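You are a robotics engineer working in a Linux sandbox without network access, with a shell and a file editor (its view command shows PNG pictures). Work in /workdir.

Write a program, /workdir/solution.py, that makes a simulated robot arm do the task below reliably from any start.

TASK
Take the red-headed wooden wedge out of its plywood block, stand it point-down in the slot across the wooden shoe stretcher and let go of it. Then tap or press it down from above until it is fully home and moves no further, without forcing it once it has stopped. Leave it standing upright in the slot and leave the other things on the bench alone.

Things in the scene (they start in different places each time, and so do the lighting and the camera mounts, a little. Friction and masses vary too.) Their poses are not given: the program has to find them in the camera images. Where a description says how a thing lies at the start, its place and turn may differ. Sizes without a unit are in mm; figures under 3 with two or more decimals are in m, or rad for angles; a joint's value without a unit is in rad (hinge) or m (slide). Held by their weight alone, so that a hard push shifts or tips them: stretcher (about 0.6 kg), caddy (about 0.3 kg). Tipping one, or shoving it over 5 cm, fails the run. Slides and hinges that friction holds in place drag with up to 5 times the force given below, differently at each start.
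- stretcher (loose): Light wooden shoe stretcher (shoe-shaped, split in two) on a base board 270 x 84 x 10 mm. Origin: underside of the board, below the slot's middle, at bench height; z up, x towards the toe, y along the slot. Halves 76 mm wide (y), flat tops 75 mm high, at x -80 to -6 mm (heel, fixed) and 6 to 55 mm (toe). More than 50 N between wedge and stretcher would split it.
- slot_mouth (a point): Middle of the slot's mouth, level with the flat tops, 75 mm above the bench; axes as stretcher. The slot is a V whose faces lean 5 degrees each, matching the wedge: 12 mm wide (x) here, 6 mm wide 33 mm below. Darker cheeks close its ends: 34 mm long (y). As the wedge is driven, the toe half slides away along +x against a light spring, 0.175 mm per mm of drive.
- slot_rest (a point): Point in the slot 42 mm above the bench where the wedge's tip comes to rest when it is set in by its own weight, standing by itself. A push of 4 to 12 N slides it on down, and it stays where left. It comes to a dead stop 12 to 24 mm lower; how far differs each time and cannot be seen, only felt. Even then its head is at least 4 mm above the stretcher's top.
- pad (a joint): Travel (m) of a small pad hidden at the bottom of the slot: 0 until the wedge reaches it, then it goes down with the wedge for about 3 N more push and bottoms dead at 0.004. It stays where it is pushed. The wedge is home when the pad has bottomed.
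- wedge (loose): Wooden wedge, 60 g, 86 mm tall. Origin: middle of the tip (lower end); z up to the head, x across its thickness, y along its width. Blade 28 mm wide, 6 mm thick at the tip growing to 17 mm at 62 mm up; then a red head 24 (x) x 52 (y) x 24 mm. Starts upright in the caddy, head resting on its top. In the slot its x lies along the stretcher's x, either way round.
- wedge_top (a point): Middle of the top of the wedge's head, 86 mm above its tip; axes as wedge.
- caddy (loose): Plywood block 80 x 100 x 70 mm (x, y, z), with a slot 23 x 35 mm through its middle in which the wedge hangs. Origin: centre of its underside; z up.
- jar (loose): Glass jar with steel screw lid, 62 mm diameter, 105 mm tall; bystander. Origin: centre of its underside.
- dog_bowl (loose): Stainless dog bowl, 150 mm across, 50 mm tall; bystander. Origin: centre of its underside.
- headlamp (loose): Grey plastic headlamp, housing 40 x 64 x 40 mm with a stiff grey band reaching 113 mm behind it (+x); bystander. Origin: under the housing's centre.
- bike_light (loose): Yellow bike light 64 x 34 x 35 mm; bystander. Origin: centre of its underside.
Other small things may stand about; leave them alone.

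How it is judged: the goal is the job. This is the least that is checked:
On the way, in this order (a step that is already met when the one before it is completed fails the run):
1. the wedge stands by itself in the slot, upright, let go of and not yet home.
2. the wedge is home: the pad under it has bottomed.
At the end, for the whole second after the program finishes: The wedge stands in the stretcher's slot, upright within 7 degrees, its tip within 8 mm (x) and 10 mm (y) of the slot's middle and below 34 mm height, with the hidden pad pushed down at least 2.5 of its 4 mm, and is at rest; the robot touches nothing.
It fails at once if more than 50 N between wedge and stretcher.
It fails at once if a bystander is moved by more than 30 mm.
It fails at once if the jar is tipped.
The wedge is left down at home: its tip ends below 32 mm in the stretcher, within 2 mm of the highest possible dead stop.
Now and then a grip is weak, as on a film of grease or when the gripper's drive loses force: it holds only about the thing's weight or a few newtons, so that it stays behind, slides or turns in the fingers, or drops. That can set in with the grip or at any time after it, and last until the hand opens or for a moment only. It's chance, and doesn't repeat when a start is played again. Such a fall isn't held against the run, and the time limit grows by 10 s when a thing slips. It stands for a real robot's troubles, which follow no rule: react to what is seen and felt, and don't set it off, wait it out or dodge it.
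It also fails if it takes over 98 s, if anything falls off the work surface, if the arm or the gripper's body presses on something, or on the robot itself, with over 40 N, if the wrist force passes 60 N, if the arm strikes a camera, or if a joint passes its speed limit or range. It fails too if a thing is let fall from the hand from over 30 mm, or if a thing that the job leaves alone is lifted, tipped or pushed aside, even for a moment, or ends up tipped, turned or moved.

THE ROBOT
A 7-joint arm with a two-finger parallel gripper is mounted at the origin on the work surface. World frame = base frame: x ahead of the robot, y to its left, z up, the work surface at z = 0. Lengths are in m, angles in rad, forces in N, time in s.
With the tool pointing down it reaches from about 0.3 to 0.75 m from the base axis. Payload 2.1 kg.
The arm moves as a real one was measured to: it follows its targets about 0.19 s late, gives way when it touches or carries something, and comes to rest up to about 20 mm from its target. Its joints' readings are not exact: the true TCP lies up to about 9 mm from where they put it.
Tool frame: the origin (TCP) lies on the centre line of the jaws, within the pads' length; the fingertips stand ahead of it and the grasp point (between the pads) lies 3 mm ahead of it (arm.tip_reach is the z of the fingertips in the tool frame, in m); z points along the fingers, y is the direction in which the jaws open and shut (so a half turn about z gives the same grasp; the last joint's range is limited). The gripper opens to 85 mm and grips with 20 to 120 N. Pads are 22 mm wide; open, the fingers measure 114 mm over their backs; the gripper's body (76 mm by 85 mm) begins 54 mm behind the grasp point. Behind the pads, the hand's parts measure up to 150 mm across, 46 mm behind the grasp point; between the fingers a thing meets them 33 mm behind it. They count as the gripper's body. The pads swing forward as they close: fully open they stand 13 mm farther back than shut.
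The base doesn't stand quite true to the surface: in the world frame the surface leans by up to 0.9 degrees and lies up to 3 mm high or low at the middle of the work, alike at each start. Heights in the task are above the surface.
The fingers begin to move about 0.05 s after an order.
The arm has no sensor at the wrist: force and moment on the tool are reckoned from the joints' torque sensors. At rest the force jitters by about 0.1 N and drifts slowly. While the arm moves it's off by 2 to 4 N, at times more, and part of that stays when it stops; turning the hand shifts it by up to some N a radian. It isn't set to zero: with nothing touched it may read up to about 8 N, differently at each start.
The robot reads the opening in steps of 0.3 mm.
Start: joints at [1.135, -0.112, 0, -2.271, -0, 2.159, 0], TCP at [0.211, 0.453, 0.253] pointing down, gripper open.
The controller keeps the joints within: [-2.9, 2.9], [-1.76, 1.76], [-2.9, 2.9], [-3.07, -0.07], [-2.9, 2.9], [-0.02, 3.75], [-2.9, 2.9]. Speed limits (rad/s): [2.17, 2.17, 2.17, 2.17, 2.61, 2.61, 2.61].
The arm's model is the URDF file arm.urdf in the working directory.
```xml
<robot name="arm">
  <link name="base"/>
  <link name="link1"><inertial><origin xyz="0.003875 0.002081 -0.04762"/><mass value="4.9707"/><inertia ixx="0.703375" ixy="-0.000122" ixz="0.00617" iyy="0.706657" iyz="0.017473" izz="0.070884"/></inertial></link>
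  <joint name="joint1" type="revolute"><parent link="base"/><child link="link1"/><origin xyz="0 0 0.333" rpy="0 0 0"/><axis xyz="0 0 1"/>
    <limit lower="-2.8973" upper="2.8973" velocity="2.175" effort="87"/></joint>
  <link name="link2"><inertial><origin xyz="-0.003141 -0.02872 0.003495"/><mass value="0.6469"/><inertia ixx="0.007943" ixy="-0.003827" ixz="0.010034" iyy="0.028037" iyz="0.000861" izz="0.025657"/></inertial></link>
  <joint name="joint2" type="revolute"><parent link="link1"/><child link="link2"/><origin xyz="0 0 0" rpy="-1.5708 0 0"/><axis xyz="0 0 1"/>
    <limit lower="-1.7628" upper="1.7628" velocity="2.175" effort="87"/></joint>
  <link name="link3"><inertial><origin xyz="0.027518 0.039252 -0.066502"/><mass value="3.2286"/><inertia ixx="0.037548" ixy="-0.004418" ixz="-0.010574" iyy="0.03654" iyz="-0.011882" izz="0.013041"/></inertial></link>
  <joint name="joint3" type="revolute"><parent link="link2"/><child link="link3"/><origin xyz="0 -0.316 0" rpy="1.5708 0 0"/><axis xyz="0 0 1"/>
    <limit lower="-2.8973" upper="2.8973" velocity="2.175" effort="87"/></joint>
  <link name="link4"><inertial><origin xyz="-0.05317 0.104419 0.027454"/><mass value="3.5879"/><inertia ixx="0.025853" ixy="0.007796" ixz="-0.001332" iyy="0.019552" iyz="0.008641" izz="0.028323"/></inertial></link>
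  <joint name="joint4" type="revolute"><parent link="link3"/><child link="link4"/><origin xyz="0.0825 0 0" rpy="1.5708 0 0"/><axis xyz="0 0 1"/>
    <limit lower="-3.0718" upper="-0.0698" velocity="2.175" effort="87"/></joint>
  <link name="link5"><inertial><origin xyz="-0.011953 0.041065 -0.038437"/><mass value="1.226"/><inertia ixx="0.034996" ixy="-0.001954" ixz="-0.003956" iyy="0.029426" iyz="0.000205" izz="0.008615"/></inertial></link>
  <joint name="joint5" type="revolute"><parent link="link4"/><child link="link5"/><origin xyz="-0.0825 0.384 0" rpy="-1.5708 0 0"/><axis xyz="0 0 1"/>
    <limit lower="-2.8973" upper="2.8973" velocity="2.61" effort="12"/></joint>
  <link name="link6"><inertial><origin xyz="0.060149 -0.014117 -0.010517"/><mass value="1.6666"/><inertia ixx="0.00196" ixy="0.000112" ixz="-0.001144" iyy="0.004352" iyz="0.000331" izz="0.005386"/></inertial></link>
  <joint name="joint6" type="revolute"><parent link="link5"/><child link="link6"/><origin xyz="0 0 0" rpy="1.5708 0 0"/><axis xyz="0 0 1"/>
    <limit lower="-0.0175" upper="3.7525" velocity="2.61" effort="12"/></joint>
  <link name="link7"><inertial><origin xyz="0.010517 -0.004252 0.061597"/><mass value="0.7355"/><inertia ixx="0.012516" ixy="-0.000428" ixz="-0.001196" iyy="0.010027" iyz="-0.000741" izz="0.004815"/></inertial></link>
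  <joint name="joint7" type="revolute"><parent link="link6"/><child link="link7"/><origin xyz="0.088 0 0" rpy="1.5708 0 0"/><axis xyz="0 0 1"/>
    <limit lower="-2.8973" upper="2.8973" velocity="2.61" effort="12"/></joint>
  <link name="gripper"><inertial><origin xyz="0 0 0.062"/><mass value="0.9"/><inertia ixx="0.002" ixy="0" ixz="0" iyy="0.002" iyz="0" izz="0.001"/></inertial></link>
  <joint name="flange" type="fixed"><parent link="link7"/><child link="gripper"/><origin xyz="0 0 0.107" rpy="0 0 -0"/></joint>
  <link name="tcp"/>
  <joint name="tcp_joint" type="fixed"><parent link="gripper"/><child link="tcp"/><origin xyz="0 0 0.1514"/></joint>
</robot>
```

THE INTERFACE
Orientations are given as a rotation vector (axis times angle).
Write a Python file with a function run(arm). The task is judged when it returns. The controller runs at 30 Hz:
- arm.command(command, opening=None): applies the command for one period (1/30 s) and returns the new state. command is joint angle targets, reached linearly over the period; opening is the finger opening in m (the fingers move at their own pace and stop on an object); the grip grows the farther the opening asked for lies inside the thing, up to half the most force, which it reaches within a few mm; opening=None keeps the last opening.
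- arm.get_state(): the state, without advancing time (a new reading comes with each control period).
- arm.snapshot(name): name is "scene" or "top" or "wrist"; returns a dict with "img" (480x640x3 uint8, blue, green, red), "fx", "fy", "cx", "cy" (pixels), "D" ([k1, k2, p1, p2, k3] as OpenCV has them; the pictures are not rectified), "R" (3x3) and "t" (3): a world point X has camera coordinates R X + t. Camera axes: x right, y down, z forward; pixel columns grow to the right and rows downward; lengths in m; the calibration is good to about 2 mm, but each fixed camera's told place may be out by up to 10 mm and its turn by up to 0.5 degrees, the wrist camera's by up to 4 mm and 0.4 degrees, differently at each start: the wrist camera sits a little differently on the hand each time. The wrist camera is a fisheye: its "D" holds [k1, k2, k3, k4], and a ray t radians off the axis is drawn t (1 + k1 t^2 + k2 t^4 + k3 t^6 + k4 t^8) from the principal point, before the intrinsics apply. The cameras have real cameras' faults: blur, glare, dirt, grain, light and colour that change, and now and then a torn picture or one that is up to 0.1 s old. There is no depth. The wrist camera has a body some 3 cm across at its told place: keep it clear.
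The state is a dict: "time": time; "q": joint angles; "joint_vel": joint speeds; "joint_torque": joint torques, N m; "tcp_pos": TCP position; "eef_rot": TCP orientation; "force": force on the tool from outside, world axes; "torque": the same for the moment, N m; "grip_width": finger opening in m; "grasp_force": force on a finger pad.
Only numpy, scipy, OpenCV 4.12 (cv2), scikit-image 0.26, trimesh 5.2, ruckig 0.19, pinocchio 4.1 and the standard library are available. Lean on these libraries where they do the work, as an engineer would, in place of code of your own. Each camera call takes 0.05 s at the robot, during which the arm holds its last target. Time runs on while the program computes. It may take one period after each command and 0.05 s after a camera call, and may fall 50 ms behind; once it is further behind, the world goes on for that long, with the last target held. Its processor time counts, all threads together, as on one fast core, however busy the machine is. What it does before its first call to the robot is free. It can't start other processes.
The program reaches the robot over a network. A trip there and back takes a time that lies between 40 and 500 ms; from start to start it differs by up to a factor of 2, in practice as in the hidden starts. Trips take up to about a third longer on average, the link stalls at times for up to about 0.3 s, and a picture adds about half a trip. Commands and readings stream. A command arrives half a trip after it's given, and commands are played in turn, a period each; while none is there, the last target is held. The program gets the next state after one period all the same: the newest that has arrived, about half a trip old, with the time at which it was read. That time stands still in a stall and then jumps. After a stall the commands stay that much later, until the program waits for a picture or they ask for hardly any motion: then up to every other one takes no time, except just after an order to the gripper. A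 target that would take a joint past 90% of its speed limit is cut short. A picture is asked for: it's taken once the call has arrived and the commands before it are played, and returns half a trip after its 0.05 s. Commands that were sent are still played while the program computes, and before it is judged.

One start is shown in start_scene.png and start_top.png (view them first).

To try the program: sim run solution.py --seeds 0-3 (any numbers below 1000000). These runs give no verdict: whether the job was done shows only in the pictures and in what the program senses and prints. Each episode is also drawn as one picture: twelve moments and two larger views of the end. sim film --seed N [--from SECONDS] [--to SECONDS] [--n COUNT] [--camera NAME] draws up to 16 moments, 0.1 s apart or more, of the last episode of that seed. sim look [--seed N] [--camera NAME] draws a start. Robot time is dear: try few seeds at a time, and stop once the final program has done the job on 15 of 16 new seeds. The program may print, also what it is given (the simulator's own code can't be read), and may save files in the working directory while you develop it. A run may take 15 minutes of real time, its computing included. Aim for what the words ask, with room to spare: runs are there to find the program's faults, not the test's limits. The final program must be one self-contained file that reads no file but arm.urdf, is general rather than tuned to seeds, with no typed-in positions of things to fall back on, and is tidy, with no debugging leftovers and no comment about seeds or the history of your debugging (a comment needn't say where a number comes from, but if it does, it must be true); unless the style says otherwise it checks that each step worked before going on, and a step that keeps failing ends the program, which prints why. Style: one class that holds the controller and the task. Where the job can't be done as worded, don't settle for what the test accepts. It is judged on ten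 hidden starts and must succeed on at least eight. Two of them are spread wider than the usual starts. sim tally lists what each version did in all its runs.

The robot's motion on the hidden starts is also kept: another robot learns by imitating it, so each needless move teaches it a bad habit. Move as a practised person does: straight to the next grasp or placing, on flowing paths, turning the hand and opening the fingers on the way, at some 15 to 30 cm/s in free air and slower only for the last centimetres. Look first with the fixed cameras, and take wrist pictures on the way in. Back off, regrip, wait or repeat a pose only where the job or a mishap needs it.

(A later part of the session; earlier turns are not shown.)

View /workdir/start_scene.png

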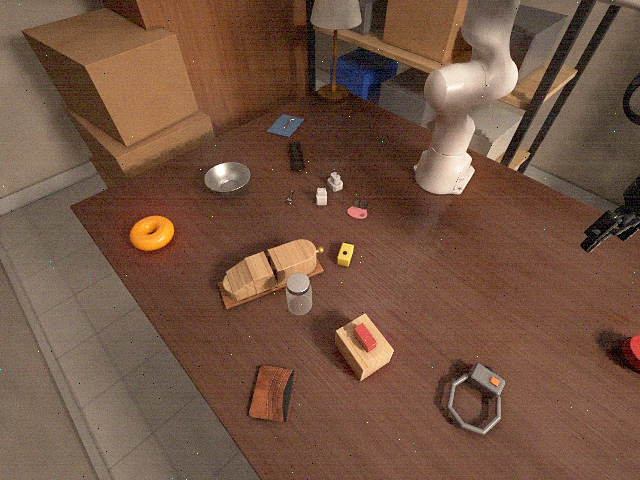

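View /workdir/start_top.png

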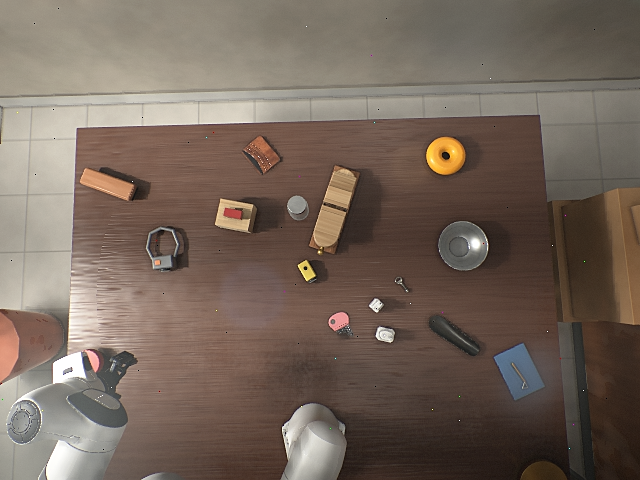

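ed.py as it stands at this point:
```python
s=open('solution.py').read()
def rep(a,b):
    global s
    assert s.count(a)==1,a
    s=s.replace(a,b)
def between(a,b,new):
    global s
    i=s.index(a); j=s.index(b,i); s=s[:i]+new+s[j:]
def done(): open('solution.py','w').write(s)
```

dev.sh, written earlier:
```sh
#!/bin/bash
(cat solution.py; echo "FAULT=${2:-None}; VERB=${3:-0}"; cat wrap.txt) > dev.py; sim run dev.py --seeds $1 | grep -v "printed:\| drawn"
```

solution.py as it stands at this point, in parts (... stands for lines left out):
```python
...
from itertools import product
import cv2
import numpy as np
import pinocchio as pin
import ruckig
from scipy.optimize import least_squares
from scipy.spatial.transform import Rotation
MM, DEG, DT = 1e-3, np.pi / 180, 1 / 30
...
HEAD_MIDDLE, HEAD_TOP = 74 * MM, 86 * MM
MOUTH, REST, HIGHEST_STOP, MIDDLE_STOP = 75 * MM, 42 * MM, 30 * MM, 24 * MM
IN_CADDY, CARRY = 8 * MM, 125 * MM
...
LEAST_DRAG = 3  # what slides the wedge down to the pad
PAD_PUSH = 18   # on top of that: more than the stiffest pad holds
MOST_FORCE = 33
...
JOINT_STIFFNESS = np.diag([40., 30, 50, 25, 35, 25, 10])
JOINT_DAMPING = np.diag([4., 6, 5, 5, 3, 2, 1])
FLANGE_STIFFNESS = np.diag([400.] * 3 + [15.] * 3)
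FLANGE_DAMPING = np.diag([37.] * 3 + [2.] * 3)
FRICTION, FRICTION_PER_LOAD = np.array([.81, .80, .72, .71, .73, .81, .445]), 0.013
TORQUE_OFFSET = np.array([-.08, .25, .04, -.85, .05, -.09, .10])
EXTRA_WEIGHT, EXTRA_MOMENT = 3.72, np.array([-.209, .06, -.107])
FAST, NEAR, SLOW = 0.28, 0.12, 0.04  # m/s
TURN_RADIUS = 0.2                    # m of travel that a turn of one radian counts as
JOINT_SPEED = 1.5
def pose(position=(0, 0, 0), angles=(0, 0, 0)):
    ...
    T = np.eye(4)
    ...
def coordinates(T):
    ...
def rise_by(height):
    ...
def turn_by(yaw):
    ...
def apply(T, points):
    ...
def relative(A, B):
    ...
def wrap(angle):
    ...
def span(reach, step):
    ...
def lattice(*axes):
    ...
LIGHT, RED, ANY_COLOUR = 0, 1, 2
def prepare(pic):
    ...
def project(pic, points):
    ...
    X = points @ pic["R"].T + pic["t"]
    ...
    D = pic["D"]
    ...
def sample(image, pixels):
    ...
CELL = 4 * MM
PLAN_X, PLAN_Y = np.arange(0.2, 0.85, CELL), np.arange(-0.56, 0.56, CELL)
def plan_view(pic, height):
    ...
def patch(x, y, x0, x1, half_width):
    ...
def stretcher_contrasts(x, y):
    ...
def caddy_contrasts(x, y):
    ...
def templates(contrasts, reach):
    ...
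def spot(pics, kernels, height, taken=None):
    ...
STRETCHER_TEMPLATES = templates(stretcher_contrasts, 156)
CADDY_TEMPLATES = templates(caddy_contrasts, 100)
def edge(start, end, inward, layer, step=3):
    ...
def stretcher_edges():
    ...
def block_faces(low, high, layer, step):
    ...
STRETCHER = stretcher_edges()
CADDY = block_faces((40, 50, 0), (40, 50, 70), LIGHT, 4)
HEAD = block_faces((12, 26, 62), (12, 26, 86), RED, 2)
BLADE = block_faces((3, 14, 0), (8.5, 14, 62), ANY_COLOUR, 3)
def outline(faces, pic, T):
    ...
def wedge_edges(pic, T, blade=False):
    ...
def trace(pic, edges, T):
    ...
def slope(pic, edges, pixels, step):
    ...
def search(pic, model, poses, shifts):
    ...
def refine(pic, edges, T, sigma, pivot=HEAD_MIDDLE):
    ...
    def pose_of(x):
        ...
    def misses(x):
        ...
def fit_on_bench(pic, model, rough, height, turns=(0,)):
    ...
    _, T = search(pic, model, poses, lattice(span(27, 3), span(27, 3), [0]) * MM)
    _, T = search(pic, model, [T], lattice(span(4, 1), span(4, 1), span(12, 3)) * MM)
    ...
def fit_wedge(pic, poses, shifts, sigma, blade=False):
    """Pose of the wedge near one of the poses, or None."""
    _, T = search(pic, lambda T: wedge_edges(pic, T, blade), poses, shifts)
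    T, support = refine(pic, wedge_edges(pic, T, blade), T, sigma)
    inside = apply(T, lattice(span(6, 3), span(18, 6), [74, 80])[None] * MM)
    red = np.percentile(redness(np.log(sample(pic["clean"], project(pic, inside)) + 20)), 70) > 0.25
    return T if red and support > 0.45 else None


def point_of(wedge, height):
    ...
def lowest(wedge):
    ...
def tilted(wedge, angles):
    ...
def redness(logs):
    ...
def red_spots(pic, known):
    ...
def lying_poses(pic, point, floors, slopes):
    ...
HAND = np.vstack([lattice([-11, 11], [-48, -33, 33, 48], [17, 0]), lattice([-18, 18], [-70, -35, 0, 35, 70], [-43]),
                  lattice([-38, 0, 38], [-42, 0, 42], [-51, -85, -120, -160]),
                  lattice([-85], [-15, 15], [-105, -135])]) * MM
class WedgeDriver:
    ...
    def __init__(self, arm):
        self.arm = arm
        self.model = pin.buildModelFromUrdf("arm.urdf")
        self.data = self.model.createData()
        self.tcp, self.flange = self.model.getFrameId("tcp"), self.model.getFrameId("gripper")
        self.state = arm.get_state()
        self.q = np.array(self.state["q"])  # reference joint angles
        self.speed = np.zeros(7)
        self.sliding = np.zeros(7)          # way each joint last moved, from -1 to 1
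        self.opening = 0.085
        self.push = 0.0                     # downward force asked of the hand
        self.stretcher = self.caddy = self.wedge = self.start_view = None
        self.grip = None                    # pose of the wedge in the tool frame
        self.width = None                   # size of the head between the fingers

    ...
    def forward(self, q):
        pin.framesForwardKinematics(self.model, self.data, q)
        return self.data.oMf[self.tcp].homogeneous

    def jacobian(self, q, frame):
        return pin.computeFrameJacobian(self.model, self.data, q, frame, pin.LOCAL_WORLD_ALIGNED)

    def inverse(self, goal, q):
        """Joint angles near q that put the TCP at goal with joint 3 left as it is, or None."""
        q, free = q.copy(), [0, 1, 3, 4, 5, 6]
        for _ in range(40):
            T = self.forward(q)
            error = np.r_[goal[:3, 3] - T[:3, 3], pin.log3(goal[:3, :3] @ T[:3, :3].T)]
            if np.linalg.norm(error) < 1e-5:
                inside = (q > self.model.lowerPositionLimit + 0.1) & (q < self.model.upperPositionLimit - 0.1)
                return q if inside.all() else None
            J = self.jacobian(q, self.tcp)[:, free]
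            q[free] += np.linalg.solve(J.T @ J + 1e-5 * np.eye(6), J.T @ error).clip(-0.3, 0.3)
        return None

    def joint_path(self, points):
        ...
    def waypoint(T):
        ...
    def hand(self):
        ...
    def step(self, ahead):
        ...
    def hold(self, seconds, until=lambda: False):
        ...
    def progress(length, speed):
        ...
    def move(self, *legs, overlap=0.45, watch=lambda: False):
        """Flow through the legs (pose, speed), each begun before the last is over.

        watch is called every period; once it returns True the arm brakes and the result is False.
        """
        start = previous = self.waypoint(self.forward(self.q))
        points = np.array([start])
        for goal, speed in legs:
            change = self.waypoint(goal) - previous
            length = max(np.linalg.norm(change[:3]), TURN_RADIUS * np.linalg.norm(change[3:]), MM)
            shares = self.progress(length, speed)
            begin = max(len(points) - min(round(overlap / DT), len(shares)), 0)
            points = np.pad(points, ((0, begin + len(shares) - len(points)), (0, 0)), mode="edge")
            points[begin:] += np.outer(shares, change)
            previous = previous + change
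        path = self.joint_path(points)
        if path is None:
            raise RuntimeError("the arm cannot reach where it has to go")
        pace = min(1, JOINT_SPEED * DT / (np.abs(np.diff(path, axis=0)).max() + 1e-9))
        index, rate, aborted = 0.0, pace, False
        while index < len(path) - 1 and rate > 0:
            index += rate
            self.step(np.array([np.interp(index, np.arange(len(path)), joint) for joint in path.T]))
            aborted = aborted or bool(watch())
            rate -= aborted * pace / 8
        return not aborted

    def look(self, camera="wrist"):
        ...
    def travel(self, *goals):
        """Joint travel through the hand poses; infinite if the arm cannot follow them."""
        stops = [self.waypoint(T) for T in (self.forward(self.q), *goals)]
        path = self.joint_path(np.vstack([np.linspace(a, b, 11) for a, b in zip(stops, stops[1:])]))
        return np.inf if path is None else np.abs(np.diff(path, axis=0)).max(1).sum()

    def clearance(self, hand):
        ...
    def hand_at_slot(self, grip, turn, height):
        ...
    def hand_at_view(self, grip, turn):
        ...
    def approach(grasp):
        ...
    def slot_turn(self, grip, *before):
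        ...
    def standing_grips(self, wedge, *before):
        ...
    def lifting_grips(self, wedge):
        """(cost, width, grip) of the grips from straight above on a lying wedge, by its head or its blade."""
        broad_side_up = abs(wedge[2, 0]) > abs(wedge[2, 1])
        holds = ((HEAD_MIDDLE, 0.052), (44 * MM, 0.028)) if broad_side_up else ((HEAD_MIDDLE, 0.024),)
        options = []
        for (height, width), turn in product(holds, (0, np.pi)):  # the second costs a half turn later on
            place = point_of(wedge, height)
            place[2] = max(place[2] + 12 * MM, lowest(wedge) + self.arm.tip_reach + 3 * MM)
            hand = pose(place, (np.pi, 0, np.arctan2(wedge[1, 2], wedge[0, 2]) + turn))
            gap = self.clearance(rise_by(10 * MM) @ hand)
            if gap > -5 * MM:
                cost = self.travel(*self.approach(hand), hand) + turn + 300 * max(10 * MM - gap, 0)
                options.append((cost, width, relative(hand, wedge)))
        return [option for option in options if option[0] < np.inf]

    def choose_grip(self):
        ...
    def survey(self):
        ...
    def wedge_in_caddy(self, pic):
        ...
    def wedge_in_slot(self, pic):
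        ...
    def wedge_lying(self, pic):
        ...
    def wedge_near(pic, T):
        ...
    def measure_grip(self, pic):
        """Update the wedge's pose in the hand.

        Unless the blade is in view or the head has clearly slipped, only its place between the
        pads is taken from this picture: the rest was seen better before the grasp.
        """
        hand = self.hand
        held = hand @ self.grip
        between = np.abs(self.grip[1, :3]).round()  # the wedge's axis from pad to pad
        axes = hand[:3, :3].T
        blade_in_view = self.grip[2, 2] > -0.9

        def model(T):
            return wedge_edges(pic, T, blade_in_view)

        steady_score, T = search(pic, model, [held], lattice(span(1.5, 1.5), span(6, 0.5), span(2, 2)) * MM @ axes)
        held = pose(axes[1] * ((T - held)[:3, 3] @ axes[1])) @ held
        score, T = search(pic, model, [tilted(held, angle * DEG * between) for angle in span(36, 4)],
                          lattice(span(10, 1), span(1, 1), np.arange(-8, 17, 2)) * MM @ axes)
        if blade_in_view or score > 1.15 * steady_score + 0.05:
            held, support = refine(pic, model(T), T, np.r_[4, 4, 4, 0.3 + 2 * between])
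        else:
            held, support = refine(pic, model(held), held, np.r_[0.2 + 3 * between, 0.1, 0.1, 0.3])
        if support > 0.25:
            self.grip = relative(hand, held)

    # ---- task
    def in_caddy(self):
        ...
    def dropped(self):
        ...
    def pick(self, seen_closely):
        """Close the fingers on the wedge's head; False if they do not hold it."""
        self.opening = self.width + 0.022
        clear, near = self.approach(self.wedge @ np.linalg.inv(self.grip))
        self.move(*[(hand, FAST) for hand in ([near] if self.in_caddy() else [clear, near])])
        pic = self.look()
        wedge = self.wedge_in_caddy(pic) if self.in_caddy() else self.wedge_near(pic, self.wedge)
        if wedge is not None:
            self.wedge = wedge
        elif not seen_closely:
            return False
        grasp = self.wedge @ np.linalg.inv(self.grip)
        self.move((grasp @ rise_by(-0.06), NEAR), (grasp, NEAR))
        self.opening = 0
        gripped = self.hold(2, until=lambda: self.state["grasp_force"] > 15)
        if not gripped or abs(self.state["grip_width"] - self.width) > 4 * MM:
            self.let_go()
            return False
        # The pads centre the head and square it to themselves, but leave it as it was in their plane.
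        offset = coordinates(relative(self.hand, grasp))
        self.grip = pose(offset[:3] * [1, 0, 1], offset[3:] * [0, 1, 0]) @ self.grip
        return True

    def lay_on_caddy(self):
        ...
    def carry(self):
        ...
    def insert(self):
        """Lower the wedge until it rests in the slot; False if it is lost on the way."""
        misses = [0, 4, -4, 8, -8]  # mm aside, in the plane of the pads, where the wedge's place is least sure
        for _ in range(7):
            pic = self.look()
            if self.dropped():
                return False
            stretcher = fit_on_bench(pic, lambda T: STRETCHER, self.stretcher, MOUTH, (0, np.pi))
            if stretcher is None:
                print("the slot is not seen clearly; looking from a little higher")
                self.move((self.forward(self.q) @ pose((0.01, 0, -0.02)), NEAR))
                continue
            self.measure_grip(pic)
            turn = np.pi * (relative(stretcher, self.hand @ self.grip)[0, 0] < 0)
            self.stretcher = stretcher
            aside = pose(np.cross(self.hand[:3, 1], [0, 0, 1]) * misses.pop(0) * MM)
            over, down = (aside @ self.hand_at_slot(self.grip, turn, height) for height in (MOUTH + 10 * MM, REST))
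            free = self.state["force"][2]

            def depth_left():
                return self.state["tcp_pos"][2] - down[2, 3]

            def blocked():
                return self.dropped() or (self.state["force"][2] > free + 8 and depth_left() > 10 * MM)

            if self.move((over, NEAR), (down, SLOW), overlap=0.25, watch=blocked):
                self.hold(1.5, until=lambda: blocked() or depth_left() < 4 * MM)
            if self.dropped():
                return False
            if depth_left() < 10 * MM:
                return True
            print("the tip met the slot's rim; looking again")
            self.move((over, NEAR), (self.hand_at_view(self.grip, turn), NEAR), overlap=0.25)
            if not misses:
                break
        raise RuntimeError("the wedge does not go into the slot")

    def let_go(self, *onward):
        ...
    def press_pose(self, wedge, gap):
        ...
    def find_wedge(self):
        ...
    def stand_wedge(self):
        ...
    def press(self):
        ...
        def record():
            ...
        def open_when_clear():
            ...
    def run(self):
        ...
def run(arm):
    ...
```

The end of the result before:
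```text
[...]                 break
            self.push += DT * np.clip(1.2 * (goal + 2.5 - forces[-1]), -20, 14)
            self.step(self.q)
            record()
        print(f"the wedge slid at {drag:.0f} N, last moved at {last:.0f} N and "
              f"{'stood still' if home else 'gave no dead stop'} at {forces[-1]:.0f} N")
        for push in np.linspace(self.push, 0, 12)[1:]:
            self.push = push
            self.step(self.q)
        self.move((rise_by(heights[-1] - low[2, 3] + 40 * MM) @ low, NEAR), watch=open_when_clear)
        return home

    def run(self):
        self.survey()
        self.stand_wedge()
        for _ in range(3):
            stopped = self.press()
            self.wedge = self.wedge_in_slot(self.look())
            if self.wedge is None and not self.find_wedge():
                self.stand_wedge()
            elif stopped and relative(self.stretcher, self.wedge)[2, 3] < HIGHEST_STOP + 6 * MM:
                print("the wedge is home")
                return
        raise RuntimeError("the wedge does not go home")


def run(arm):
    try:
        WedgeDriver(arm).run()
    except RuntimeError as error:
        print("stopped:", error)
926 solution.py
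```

```bash
cd /workdir; python - <<'E'
from ed import *
rep('''    inside = apply(T, lattice(span(6, 3), span(18, 6), [74, 80])[None] * MM)
    red = np.percentile(redness(np.log(sample(pic["clean"], project(pic, inside)) + 20)), 70) > 0.25
    return T if red and support > 0.45 else None
''','''    return T if support > 0.45 and head_is_red(pic, T) else None


def head_is_red(pic, wedge):
    inside = apply(wedge, lattice(span(6, 3), span(18, 6), [74, 80])[None] * MM)
    return np.percentile(redness(np.log(sample(pic["clean"], project(pic, inside)) + 20)), 70) > 0.25
''')
rep('''        """Update the wedge's pose in the hand.
''','''        """Update the wedge's pose in the hand; False if there is no sign of it there.
''')
rep('''        if support > 0.25:
            self.grip = relative(hand, held)
''','''        if support > 0.25:
            self.grip = relative(hand, held)
        return support > 0.25 or head_is_red(pic, held)
''')
rep('''            self.measure_grip(pic)
''','''            if not self.measure_grip(pic):
                return False
''')
rep("        for (height, width), turn in product(holds, (0, np.pi)):  # the second costs a half turn later on\n","        for (height, width), turn in product(holds, (0, np.pi)):  # turned, the hand must turn back to regrip\n")
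rep('''"""Close the fingers on the wedge's head; False if they do not hold it."""''','''"""Take the wedge with the chosen grip; False if it is not seen or not held."""''')
rep("# size of the head between the fingers","# size of the wedge between the fingers")
rep('''        start = previous = self.waypoint(self.forward(self.q))
        points = np.array([start])''','''        previous = self.waypoint(self.forward(self.q))
        points = np.array([previous])''')
done()
E
sed -n '1,/^class WedgeDriver/p' solution.py | grep -n "^def \|^[A-Z_, ]* = " | head -80
cat > t10.py <<'E'
from solution import *
class A:
    tip_reach=.022
    def __init__(s): s.q=np.array([1.135,-.1075,0,-2.27,0,2.159,0]); s.mx=0; s.n=0; s.lo=s.hi=s.q
    def get_state(s): return dict(q=s.q,grip_width=.024)
    def command(s,q,o): s.mx=max(s.mx,abs(q-s.q).max()*30*(s.n>0)); s.q=q; s.n+=1; s.lo=np.minimum(s.lo,q); s.hi=np.maximum(s.hi,q); return s.get_state()
rng=np.random.default_rng(0); bad=0; mx=0; lo=np.zeros(7); hi=np.zeros(7)
for i in range(150):
    a=A(); d=WedgeDriver(a); sg=rng.choice([-1,1])
    def P(sg,yw):
        while 1:
            p=(rng.uniform(.32,.72),sg*rng.uniform(.03,.42),0)
            if np.hypot(*p[:2])<.76: return pose(p,(0,0,rng.uniform(-yw,yw)))
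    d.caddy=P(sg,1.57); d.stretcher=P(-sg,1.2); d.wedge=d.caddy@rise_by(.008)
    try:
        assert d.choose_grip(); g=d.wedge@np.linalg.inv(d.grip); d.move((d.approach(g)[1],FAST)); d.move((g,NEAR)); d.carry()
        t=np.pi*(relative(d.stretcher,d.forward(d.q)@d.grip)[0,0]<0); d.move((d.hand_at_slot(d.grip,t,REST),NEAR))
    except (RuntimeError,AssertionError) as e: print(i,repr(e),coordinates(d.caddy).round(2),coordinates(d.stretcher).round(2))
    mx=max(mx,a.mx); lo=np.minimum(lo,a.lo); hi=np.maximum(hi,a.hi)
print(mx,lo.round(2),hi.round(2))
E
python t10.py
```

```text
16:MM, DEG, DT = 1e-3, np.pi / 180, 1 / 30
19:HEAD_MIDDLE, HEAD_TOP = 74 * MM, 86 * MM
20:MOUTH, REST, HIGHEST_STOP, MIDDLE_STOP = 75 * MM, 42 * MM, 30 * MM, 24 * MM
21:IN_CADDY, CARRY = 8 * MM, 125 * MM
24:LEAST_DRAG = 3  # what slides the wedge down to the pad
25:PAD_PUSH = 18   # on top of that: more than the stiffest pad holds
26:MOST_FORCE = 33
29:JOINT_STIFFNESS = np.diag([40., 30, 50, 25, 35, 25, 10])
30:JOINT_DAMPING = np.diag([4., 6, 5, 5, 3, 2, 1])
31:FLANGE_STIFFNESS = np.diag([400.] * 3 + [15.] * 3)
32:FLANGE_DAMPING = np.diag([37.] * 3 + [2.] * 3)
33:FRICTION, FRICTION_PER_LOAD = np.array([.81, .80, .72, .71, .73, .81, .445]), 0.013
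34:TORQUE_OFFSET = np.array([-.08, .25, .04, -.85, .05, -.09, .10])
35:EXTRA_WEIGHT, EXTRA_MOMENT = 3.72, np.array([-.209, .06, -.107])
37:FAST, NEAR, SLOW = 0.28, 0.12, 0.04  # m/s
38:TURN_RADIUS = 0.2                    # m of travel that a turn of one radian counts as
39:JOINT_SPEED = 1.5
44:def pose(position=(0, 0, 0), angles=(0, 0, 0)):
46:    T = np.eye(4)
52:def coordinates(T):
56:def rise_by(height):
60:def turn_by(yaw):
64:def apply(T, points):
68:def relative(A, B):
72:def wrap(angle):
76:def span(reach, step):
80:def lattice(*axes):
86:LIGHT, RED, ANY_COLOUR = 0, 1, 2
89:def prepare(pic):
103:def project(pic, points):
105:    X = points @ pic["R"].T + pic["t"]
107:    D = pic["D"]
116:def sample(image, pixels):
123:CELL = 4 * MM
124:PLAN_X, PLAN_Y = np.arange(0.2, 0.85, CELL), np.arange(-0.56, 0.56, CELL)
127:def plan_view(pic, height):
133:def patch(x, y, x0, x1, half_width):
138:def stretcher_contrasts(x, y):
146:def caddy_contrasts(x, y):
154:def templates(contrasts, reach):
164:def spot(pics, kernels, height, taken=None):
188:STRETCHER_TEMPLATES = templates(stretcher_contrasts, 156)
189:CADDY_TEMPLATES = templates(caddy_contrasts, 100)
194:def edge(start, end, inward, layer, step=3):
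203:def stretcher_edges():
216:def block_faces(low, high, layer, step):
238:STRETCHER = stretcher_edges()
239:CADDY = block_faces((40, 50, 0), (40, 50, 70), LIGHT, 4)
240:HEAD = block_faces((12, 26, 62), (12, 26, 86), RED, 2)
241:BLADE = block_faces((3, 14, 0), (8.5, 14, 62), ANY_COLOUR, 3)
244:def outline(faces, pic, T):
260:def wedge_edges(pic, T, blade=False):
271:def trace(pic, edges, T):
281:def slope(pic, edges, pixels, step):
292:def search(pic, model, poses, shifts):
309:def refine(pic, edges, T, sigma, pivot=HEAD_MIDDLE):
340:def fit_on_bench(pic, model, rough, height, turns=(0,)):
344:    _, T = search(pic, model, poses, lattice(span(27, 3), span(27, 3), [0]) * MM)
345:    _, T = search(pic, model, [T], lattice(span(4, 1), span(4, 1), span(12, 3)) * MM)
350:def fit_wedge(pic, poses, shifts, sigma, blade=False):
352:    _, T = search(pic, lambda T: wedge_edges(pic, T, blade), poses, shifts)
357:def head_is_red(pic, wedge):
362:def point_of(wedge, height):
367:def lowest(wedge):
372:def tilted(wedge, angles):
377:def redness(logs):
383:def red_spots(pic, known):
395:def lying_poses(pic, point, floors, slopes):
406:HAND = np.vstack([lattice([-11, 11], [-48, -33, 33, 48], [17, 0]), lattice([-18, 18], [-70, -35, 0, 35, 70], [-43]),
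1.9835195935989747 [-0.9  -0.71 -0.01 -2.94 -0.02  0.   -2.78] [1.14 0.94 0.02 0.   0.02 2.7  2.81]
```

```bash
cd /workdir; python - <<'E'
from ed import *
rep('''                inside = (q > self.model.lowerPositionLimit + 0.1) & (q < self.model.upperPositionLimit - 0.1)
                return q if inside.all() else None
''','''                return q if self.room(q) > 0.08 else None
''')
rep('''    def inverse(self''','''    def room(self, q):
        """Least distance of any joint from the ends of its range."""
        return np.minimum(q - self.model.lowerPositionLimit, self.model.upperPositionLimit - q).min()

    def inverse(self''')
rep('''"""Joint travel through the hand poses; infinite if the arm cannot follow them."""''','''"""Joint travel through the hand poses, counted higher near the joints' limits; infinite if out of reach."""''')
rep('''        return np.inf if path is None else np.abs(np.diff(path, axis=0)).max(1).sum()
''','''        if path is None:
            return np.inf
        return np.abs(np.diff(path, axis=0)).max(1).sum() + 15 * max(0.3 - self.room(path), 0)
''')
done()
E
python t10.py; sim run solution.py --seeds 200-207
```

```text
1.9835195935989747 [-0.9  -0.71 -0.01 -2.94 -0.02  0.   -2.59] [1.14 0.94 0.02 0.   0.02 2.7  2.73]
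seed 200: ran (20.76 s, 0.88 s of it while the program computed)
  peaks (forces smoothed over 0.04 s; joint_speed as a share of its limit): {'wrist_N': 22.91, 'joint_speed': 0.32}
  printed:
    the wedge slid at 3 N, last moved at 12 N and stood still at 21 N
    the wedge is home
seed 201: ran (19.87 s, 0.82 s of it while the program computed)
  peaks (forces smoothed over 0.04 s; joint_speed as a share of its limit): {'wrist_N': 23.44, 'joint_speed': 0.32}
  printed:
    the wedge slid at 1 N, last moved at 14 N and stood still at 21 N
    the wedge is home
seed 202: ran (19.9 s, 0.79 s of it while the program computed)
  peaks (forces smoothed over 0.04 s; joint_speed as a share of its limit): {'wrist_N': 22.04, 'joint_speed': 0.32}
  printed:
    the wedge slid at 4 N, last moved at 14 N and stood still at 22 N
    the wedge is home
seed 203: ran (22.77 s, 0.87 s of it while the program computed)
  peaks (forces smoothed over 0.04 s; joint_speed as a share of its limit): {'wrist_N': 26.03, 'joint_speed': 0.35}
  printed:
    the wedge slid at 3 N, last moved at 16 N and stood still at 22 N
    the wedge is home
seed 204: ran (21.88 s, 0.78 s of it while the program computed)
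  peaks (forces smoothed over 0.04 s; joint_speed as a share of its limit): {'wrist_N': 25.26, 'joint_speed': 0.33}
  printed:
    the wedge slid at 2 N, last moved at 15 N and stood still at 21 N
    the wedge is home
seed 205: ran (22.21 s, 0.7 s of it while the program computed)
  peaks (forces smoothed over 0.04 s; joint_speed as a share of its limit): {'wrist_N': 25.48, 'joint_speed': 0.32}
  printed:
    the wedge slid at 1 N, last moved at 12 N and stood still at 21 N
    the wedge is home
seed 206: ran (21.22 s, 0.65 s of it while the program computed)
  peaks (forces smoothed over 0.04 s; joint_speed as a share of its limit): {'wrist_N': 23.07, 'joint_speed': 0.37}
  printed:
    the wedge slid at 2 N, last moved at 8 N and stood still at 21 N
    the wedge is home
seed 207: ran (20.14 s, 0.73 s of it while the program computed)
  peaks (forces smoothed over 0.04 s; joint_speed as a share of its limit): {'wrist_N': 23.97, 'joint_speed': 0.33}
  printed:
    the wedge slid at 1 N, last moved at 12 N and stood still at 21 N
    the wedge is home
seed 200 drawn, picture: /workdir/pics/film_60_200.png
seed 201 drawn, picture: /workdir/pics/film_60_201.png
seed 202 drawn, picture: /workdir/pics/film_60_202.png
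seed 203 drawn, picture: /workdir/pics/film_60_203.png
seed 204 drawn, picture: /workdir/pics/film_60_204.png
seed 205 drawn, picture: /workdir/pics/film_60_205.png
seed 206 drawn, picture: /workdir/pics/film_60_206.png
seed 207 drawn, picture: /workdir/pics/film_60_207.png
8 run
```

View /workdir/pics/film_60_203.png

```bash
cd /workdir; sim run solution.py --seeds 208-215 | grep -v printed:
```

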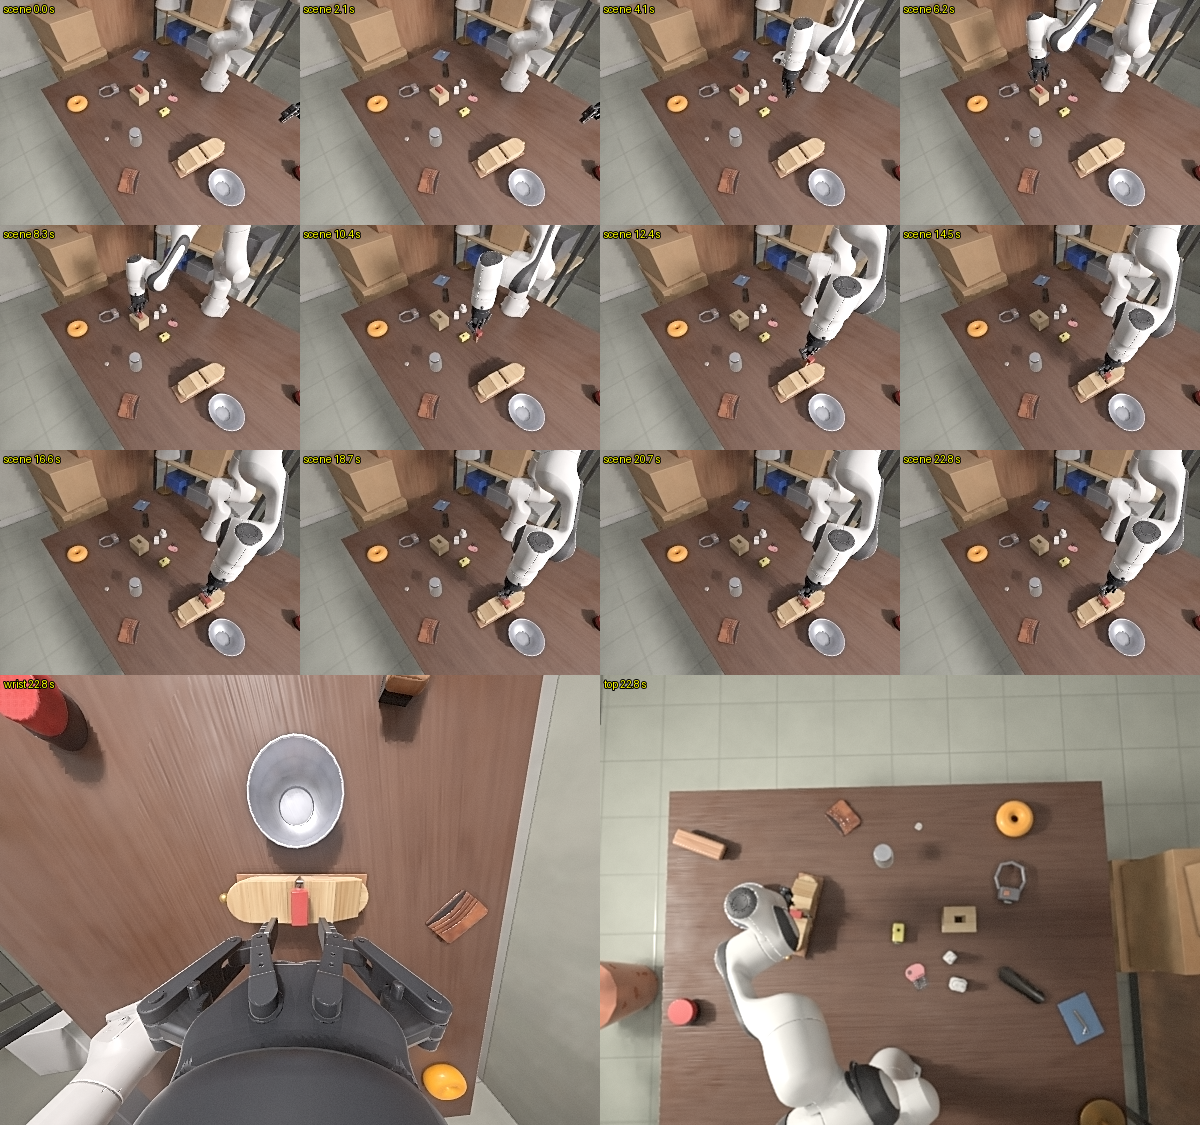

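```text
seed 208: ran (27.28 s, 1.06 s of it while the program computed)
  peaks (forces smoothed over 0.04 s; joint_speed as a share of its limit): {'wrist_N': 23.16, 'joint_speed': 0.35}
    the wedge is not where it should be; looking for it
    the wedge slid at 2 N, last moved at 12 N and stood still at 21 N
    the wedge is home
seed 209: ran (20.57 s, 0.8 s of it while the program computed)
  peaks (forces smoothed over 0.04 s; joint_speed as a share of its limit): {'wrist_N': 23.93, 'joint_speed': 0.35}
    the wedge slid at 3 N, last moved at 12 N and stood still at 21 N
    the wedge is home
seed 210: ran (19.02 s, 0.63 s of it while the program computed)
  peaks (forces smoothed over 0.04 s; joint_speed as a share of its limit): {'wrist_N': 22.73, 'joint_speed': 0.35}
    the wedge slid at 2 N, last moved at 10 N and stood still at 21 N
    the wedge is home
seed 211: ran (20.22 s, 0.69 s of it while the program computed)
  peaks (forces smoothed over 0.04 s; joint_speed as a share of its limit): {'wrist_N': 24.05, 'joint_speed': 0.33}
    the wedge slid at 3 N, last moved at 9 N and stood still at 22 N
    the wedge is home
seed 212: ran (20.9 s, 0.88 s of it while the program computed)
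  peaks (forces smoothed over 0.04 s; joint_speed as a share of its limit): {'wrist_N': 25.67, 'joint_speed': 0.38}
    the wedge slid at 2 N, last moved at 8 N and stood still at 21 N
    the wedge is home
seed 213: ran (19.31 s, 0.77 s of it while the program computed)
  peaks (forces smoothed over 0.04 s; joint_speed as a share of its limit): {'wrist_N': 23.15, 'joint_speed': 0.29}
    the wedge slid at 3 N, last moved at 16 N and stood still at 22 N
    the wedge is home
seed 214: ran (21.74 s, 0.67 s of it while the program computed)
  peaks (forces smoothed over 0.04 s; joint_speed as a share of its limit): {'wrist_N': 24.91, 'joint_speed': 0.38}
    the wedge slid at 2 N, last moved at 11 N and stood still at 21 N
    the wedge is home
seed 215: ran (22.24 s, 0.81 s of it while the program computed)
  peaks (forces smoothed over 0.04 s; joint_speed as a share of its limit): {'wrist_N': 24.98, 'joint_speed': 0.36}
    the wedge slid at 3 N, last moved at 11 N and stood still at 21 N
    the wedge is home
seed 208 drawn, picture: /workdir/pics/film_68_208.png
seed 209 drawn, picture: /workdir/pics/film_68_209.png
seed 210 drawn, picture: /workdir/pics/film_68_210.png
seed 211 drawn, picture: /workdir/pics/film_68_211.png
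seed 212 drawn, picture: /workdir/pics/film_68_212.png
seed 213 drawn, picture: /workdir/pics/film_68_213.png
seed 214 drawn, picture: /workdir/pics/film_68_214.png
seed 215 drawn, picture: /workdir/pics/film_68_215.png
8 run
```

```bash
cd /workdir; python - <<'E'
import cv2,glob,numpy as np
fs=sorted(glob.glob('pics/film_6[08]_2??.png'),key=lambda f:f[-7:]); t=[]
for f in fs:
    im=cv2.imread(f); a=cv2.resize(im[840:990,200:400],(300,225)); t.append(np.hstack([im[:225,:300],im[450:675,900:],a]))
cv2.imwrite('a.png',np.vstack([np.hstack(t[i:i+2]) for i in range(0,16,2)]))
E
sim film --seed 208 --from 5 --to 14 --n 16 --camera wrist; sim tally | tail -8
```

View /workdir/a.png

```text
picture: /workdir/pics/part_2_208.png
version 8, dev.py: 1 runs, on seeds 8; peak wrist force 23 N, highest fall 0 mm, largest shift of a thing to be left alone 0 mm
version 9, dev.py: 1 runs, on seeds 9; peak wrist force 24 N, highest fall 0 mm, largest shift of a thing to be left alone 1 mm
version 10, dev.py: 1 runs, on seeds 10; peak wrist force 16 N, highest fall 87 mm, largest shift of a thing to be left alone 0 mm
version 11, dev.py: 4 runs, on seeds 10-13; peak wrist force 23 N, highest fall 99 mm, largest shift of a thing to be left alone 0 mm
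version 12, dev.py: 4 runs, on seeds 10-13; peak wrist force 24 N, highest fall 100 mm, largest shift of a thing to be left alone 2 mm
version 13, dev.py: 2 runs, on seeds 11-12; peak wrist force 24 N, highest fall 93 mm, largest shift of a thing to be left alone 0 mm
version 14, dev.py: 8 runs, on seeds 100-107; peak wrist force 25 N, highest fall 0 mm, largest shift of a thing to be left alone 0 mm
version 15, solution.py as it stands: 16 runs, on seeds 200-215; peak wrist force 26 N, highest fall 0 mm, largest shift of a thing to be left alone 1 mm
```

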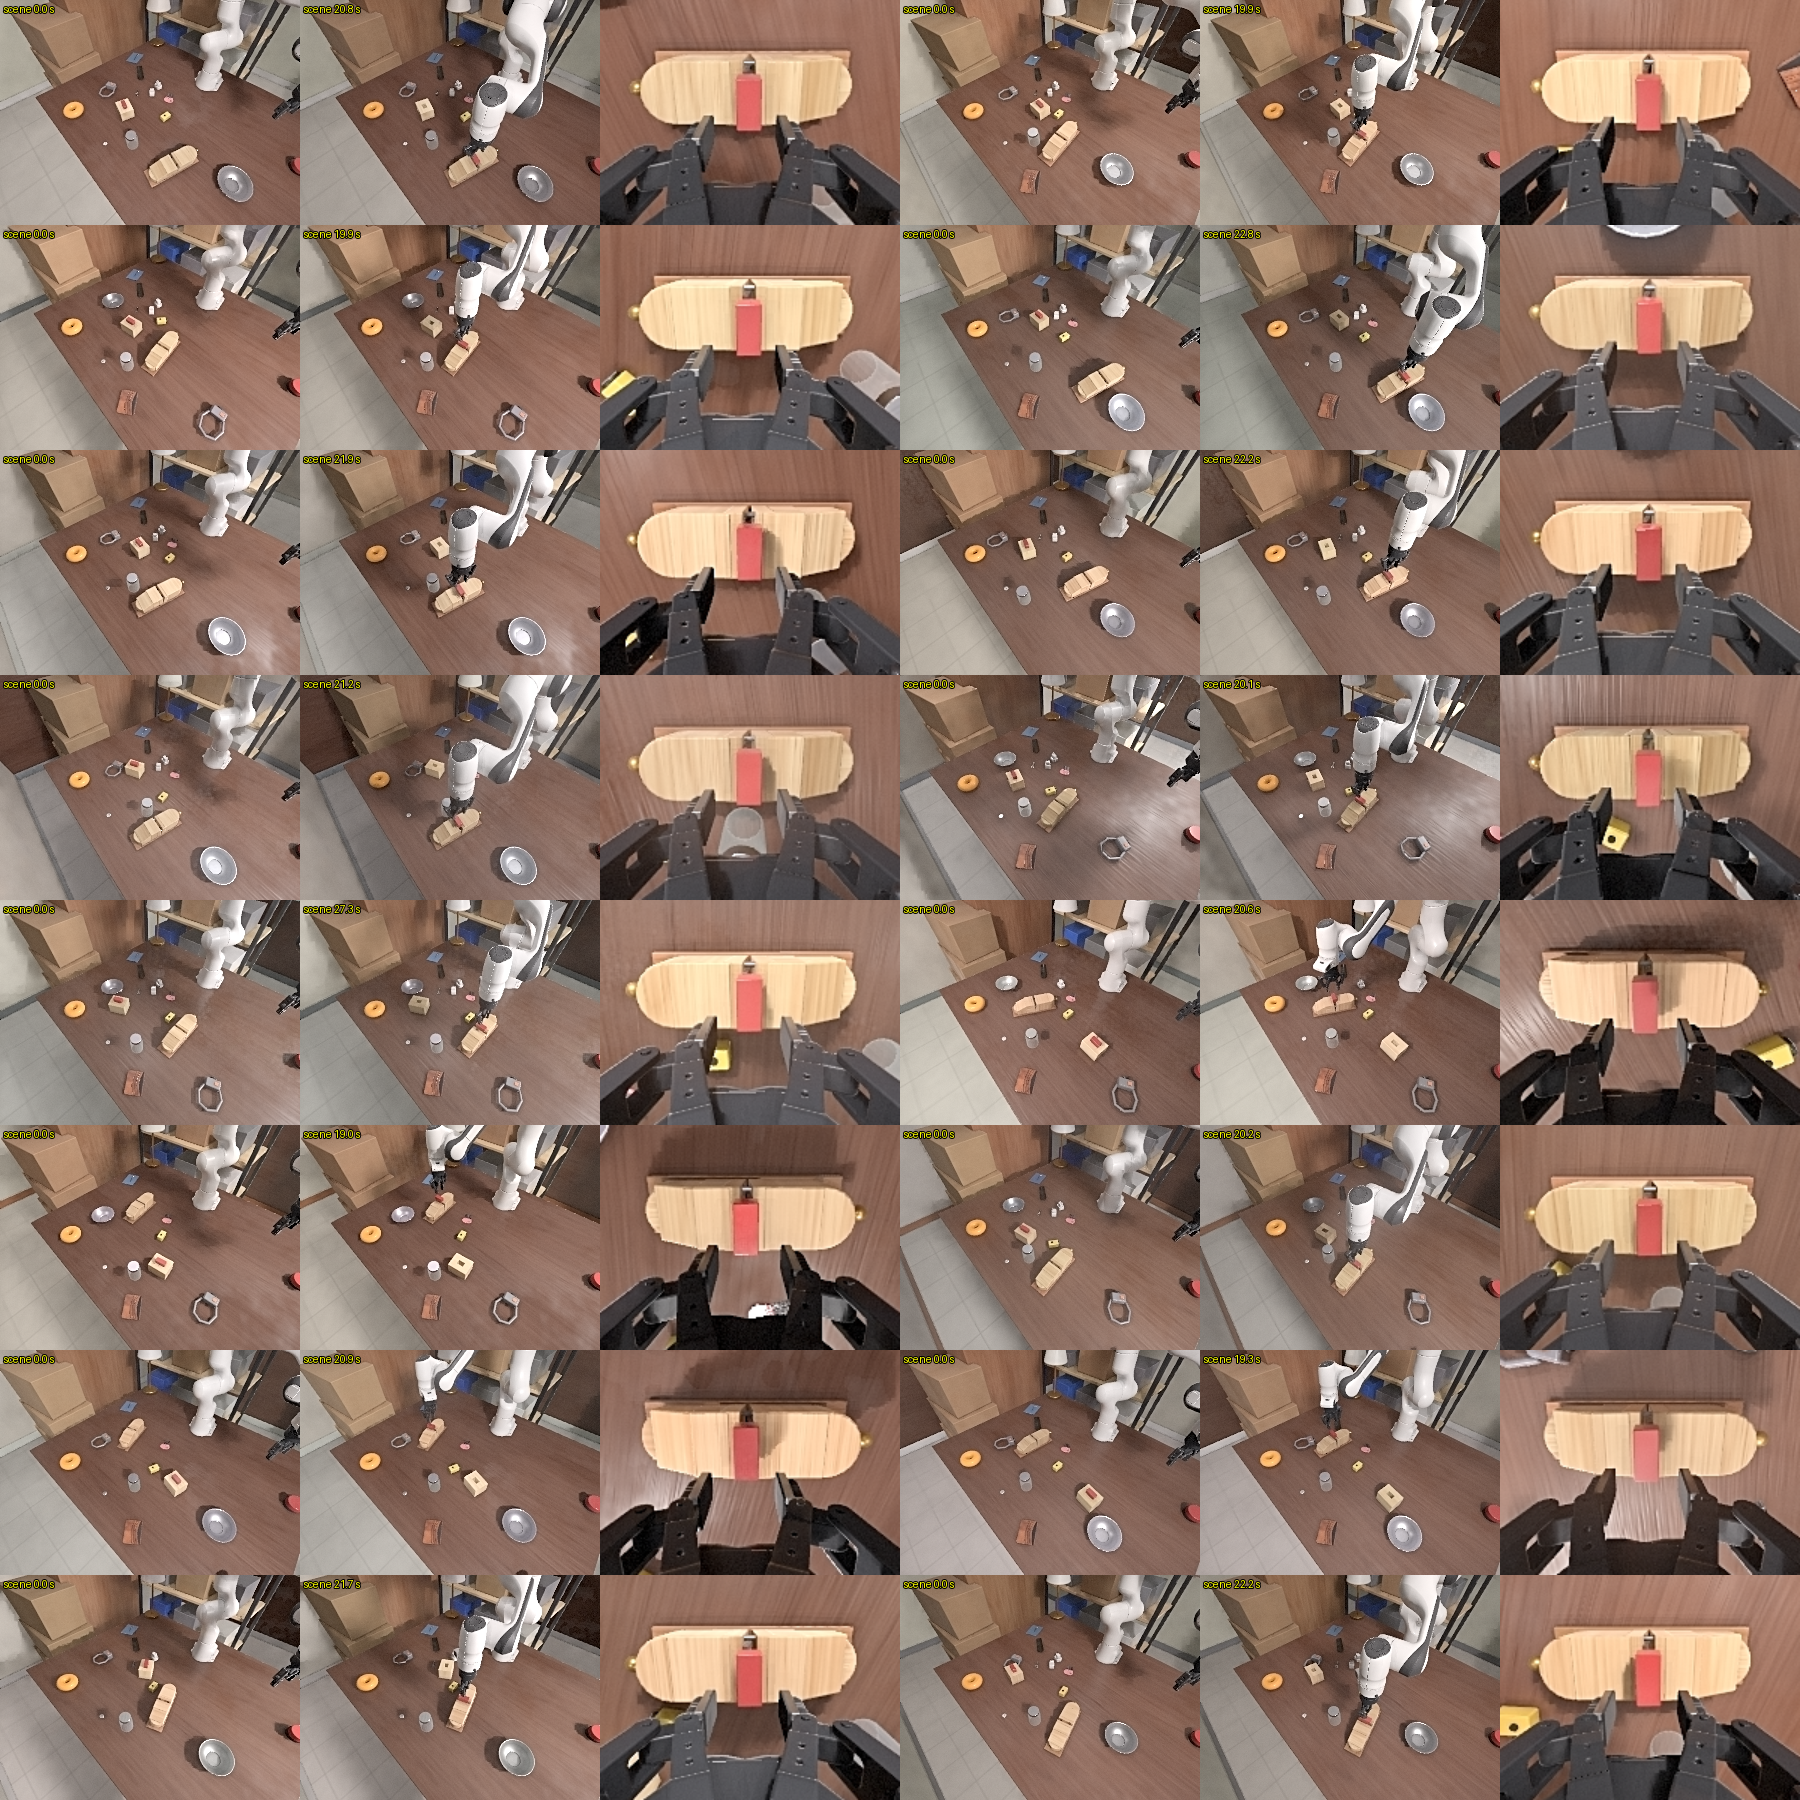

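View /workdir/pics/part_2_208.png

```bash
cd /workdir; mkdir -p dev_files; mv probe*.py t[0-9]*.py v*.py sysid*.py s[ho][ol2w_]*.py.none coarse.py plot.py pp.py sh2.py show.py ed.py dev.py dev.sh sol_v1.py *.txt a.png b.png c.png data dev_files/ 2>/dev/null; ls; grep -n -i "seed\|pickle\|debug" solution.py; sim tally | tail -1
```

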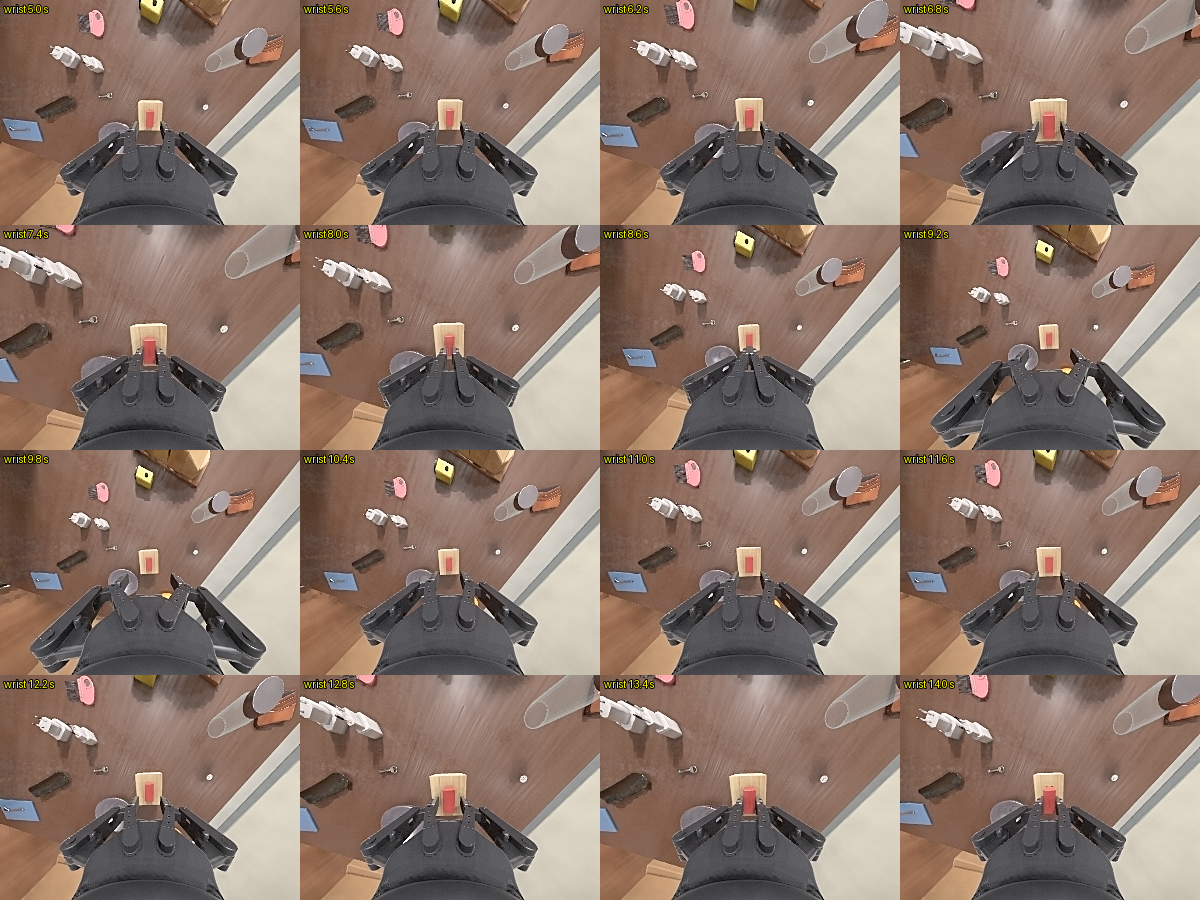

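```text
arm.urdf
dev_files
pics
solution.py
start_scene.png
start_top.png
version 15, solution.py as it stands: 16 runs, on seeds 200-215; peak wrist force 26 N, highest fall 0 mm, largest shift of a thing to be left alone 1 mm
```

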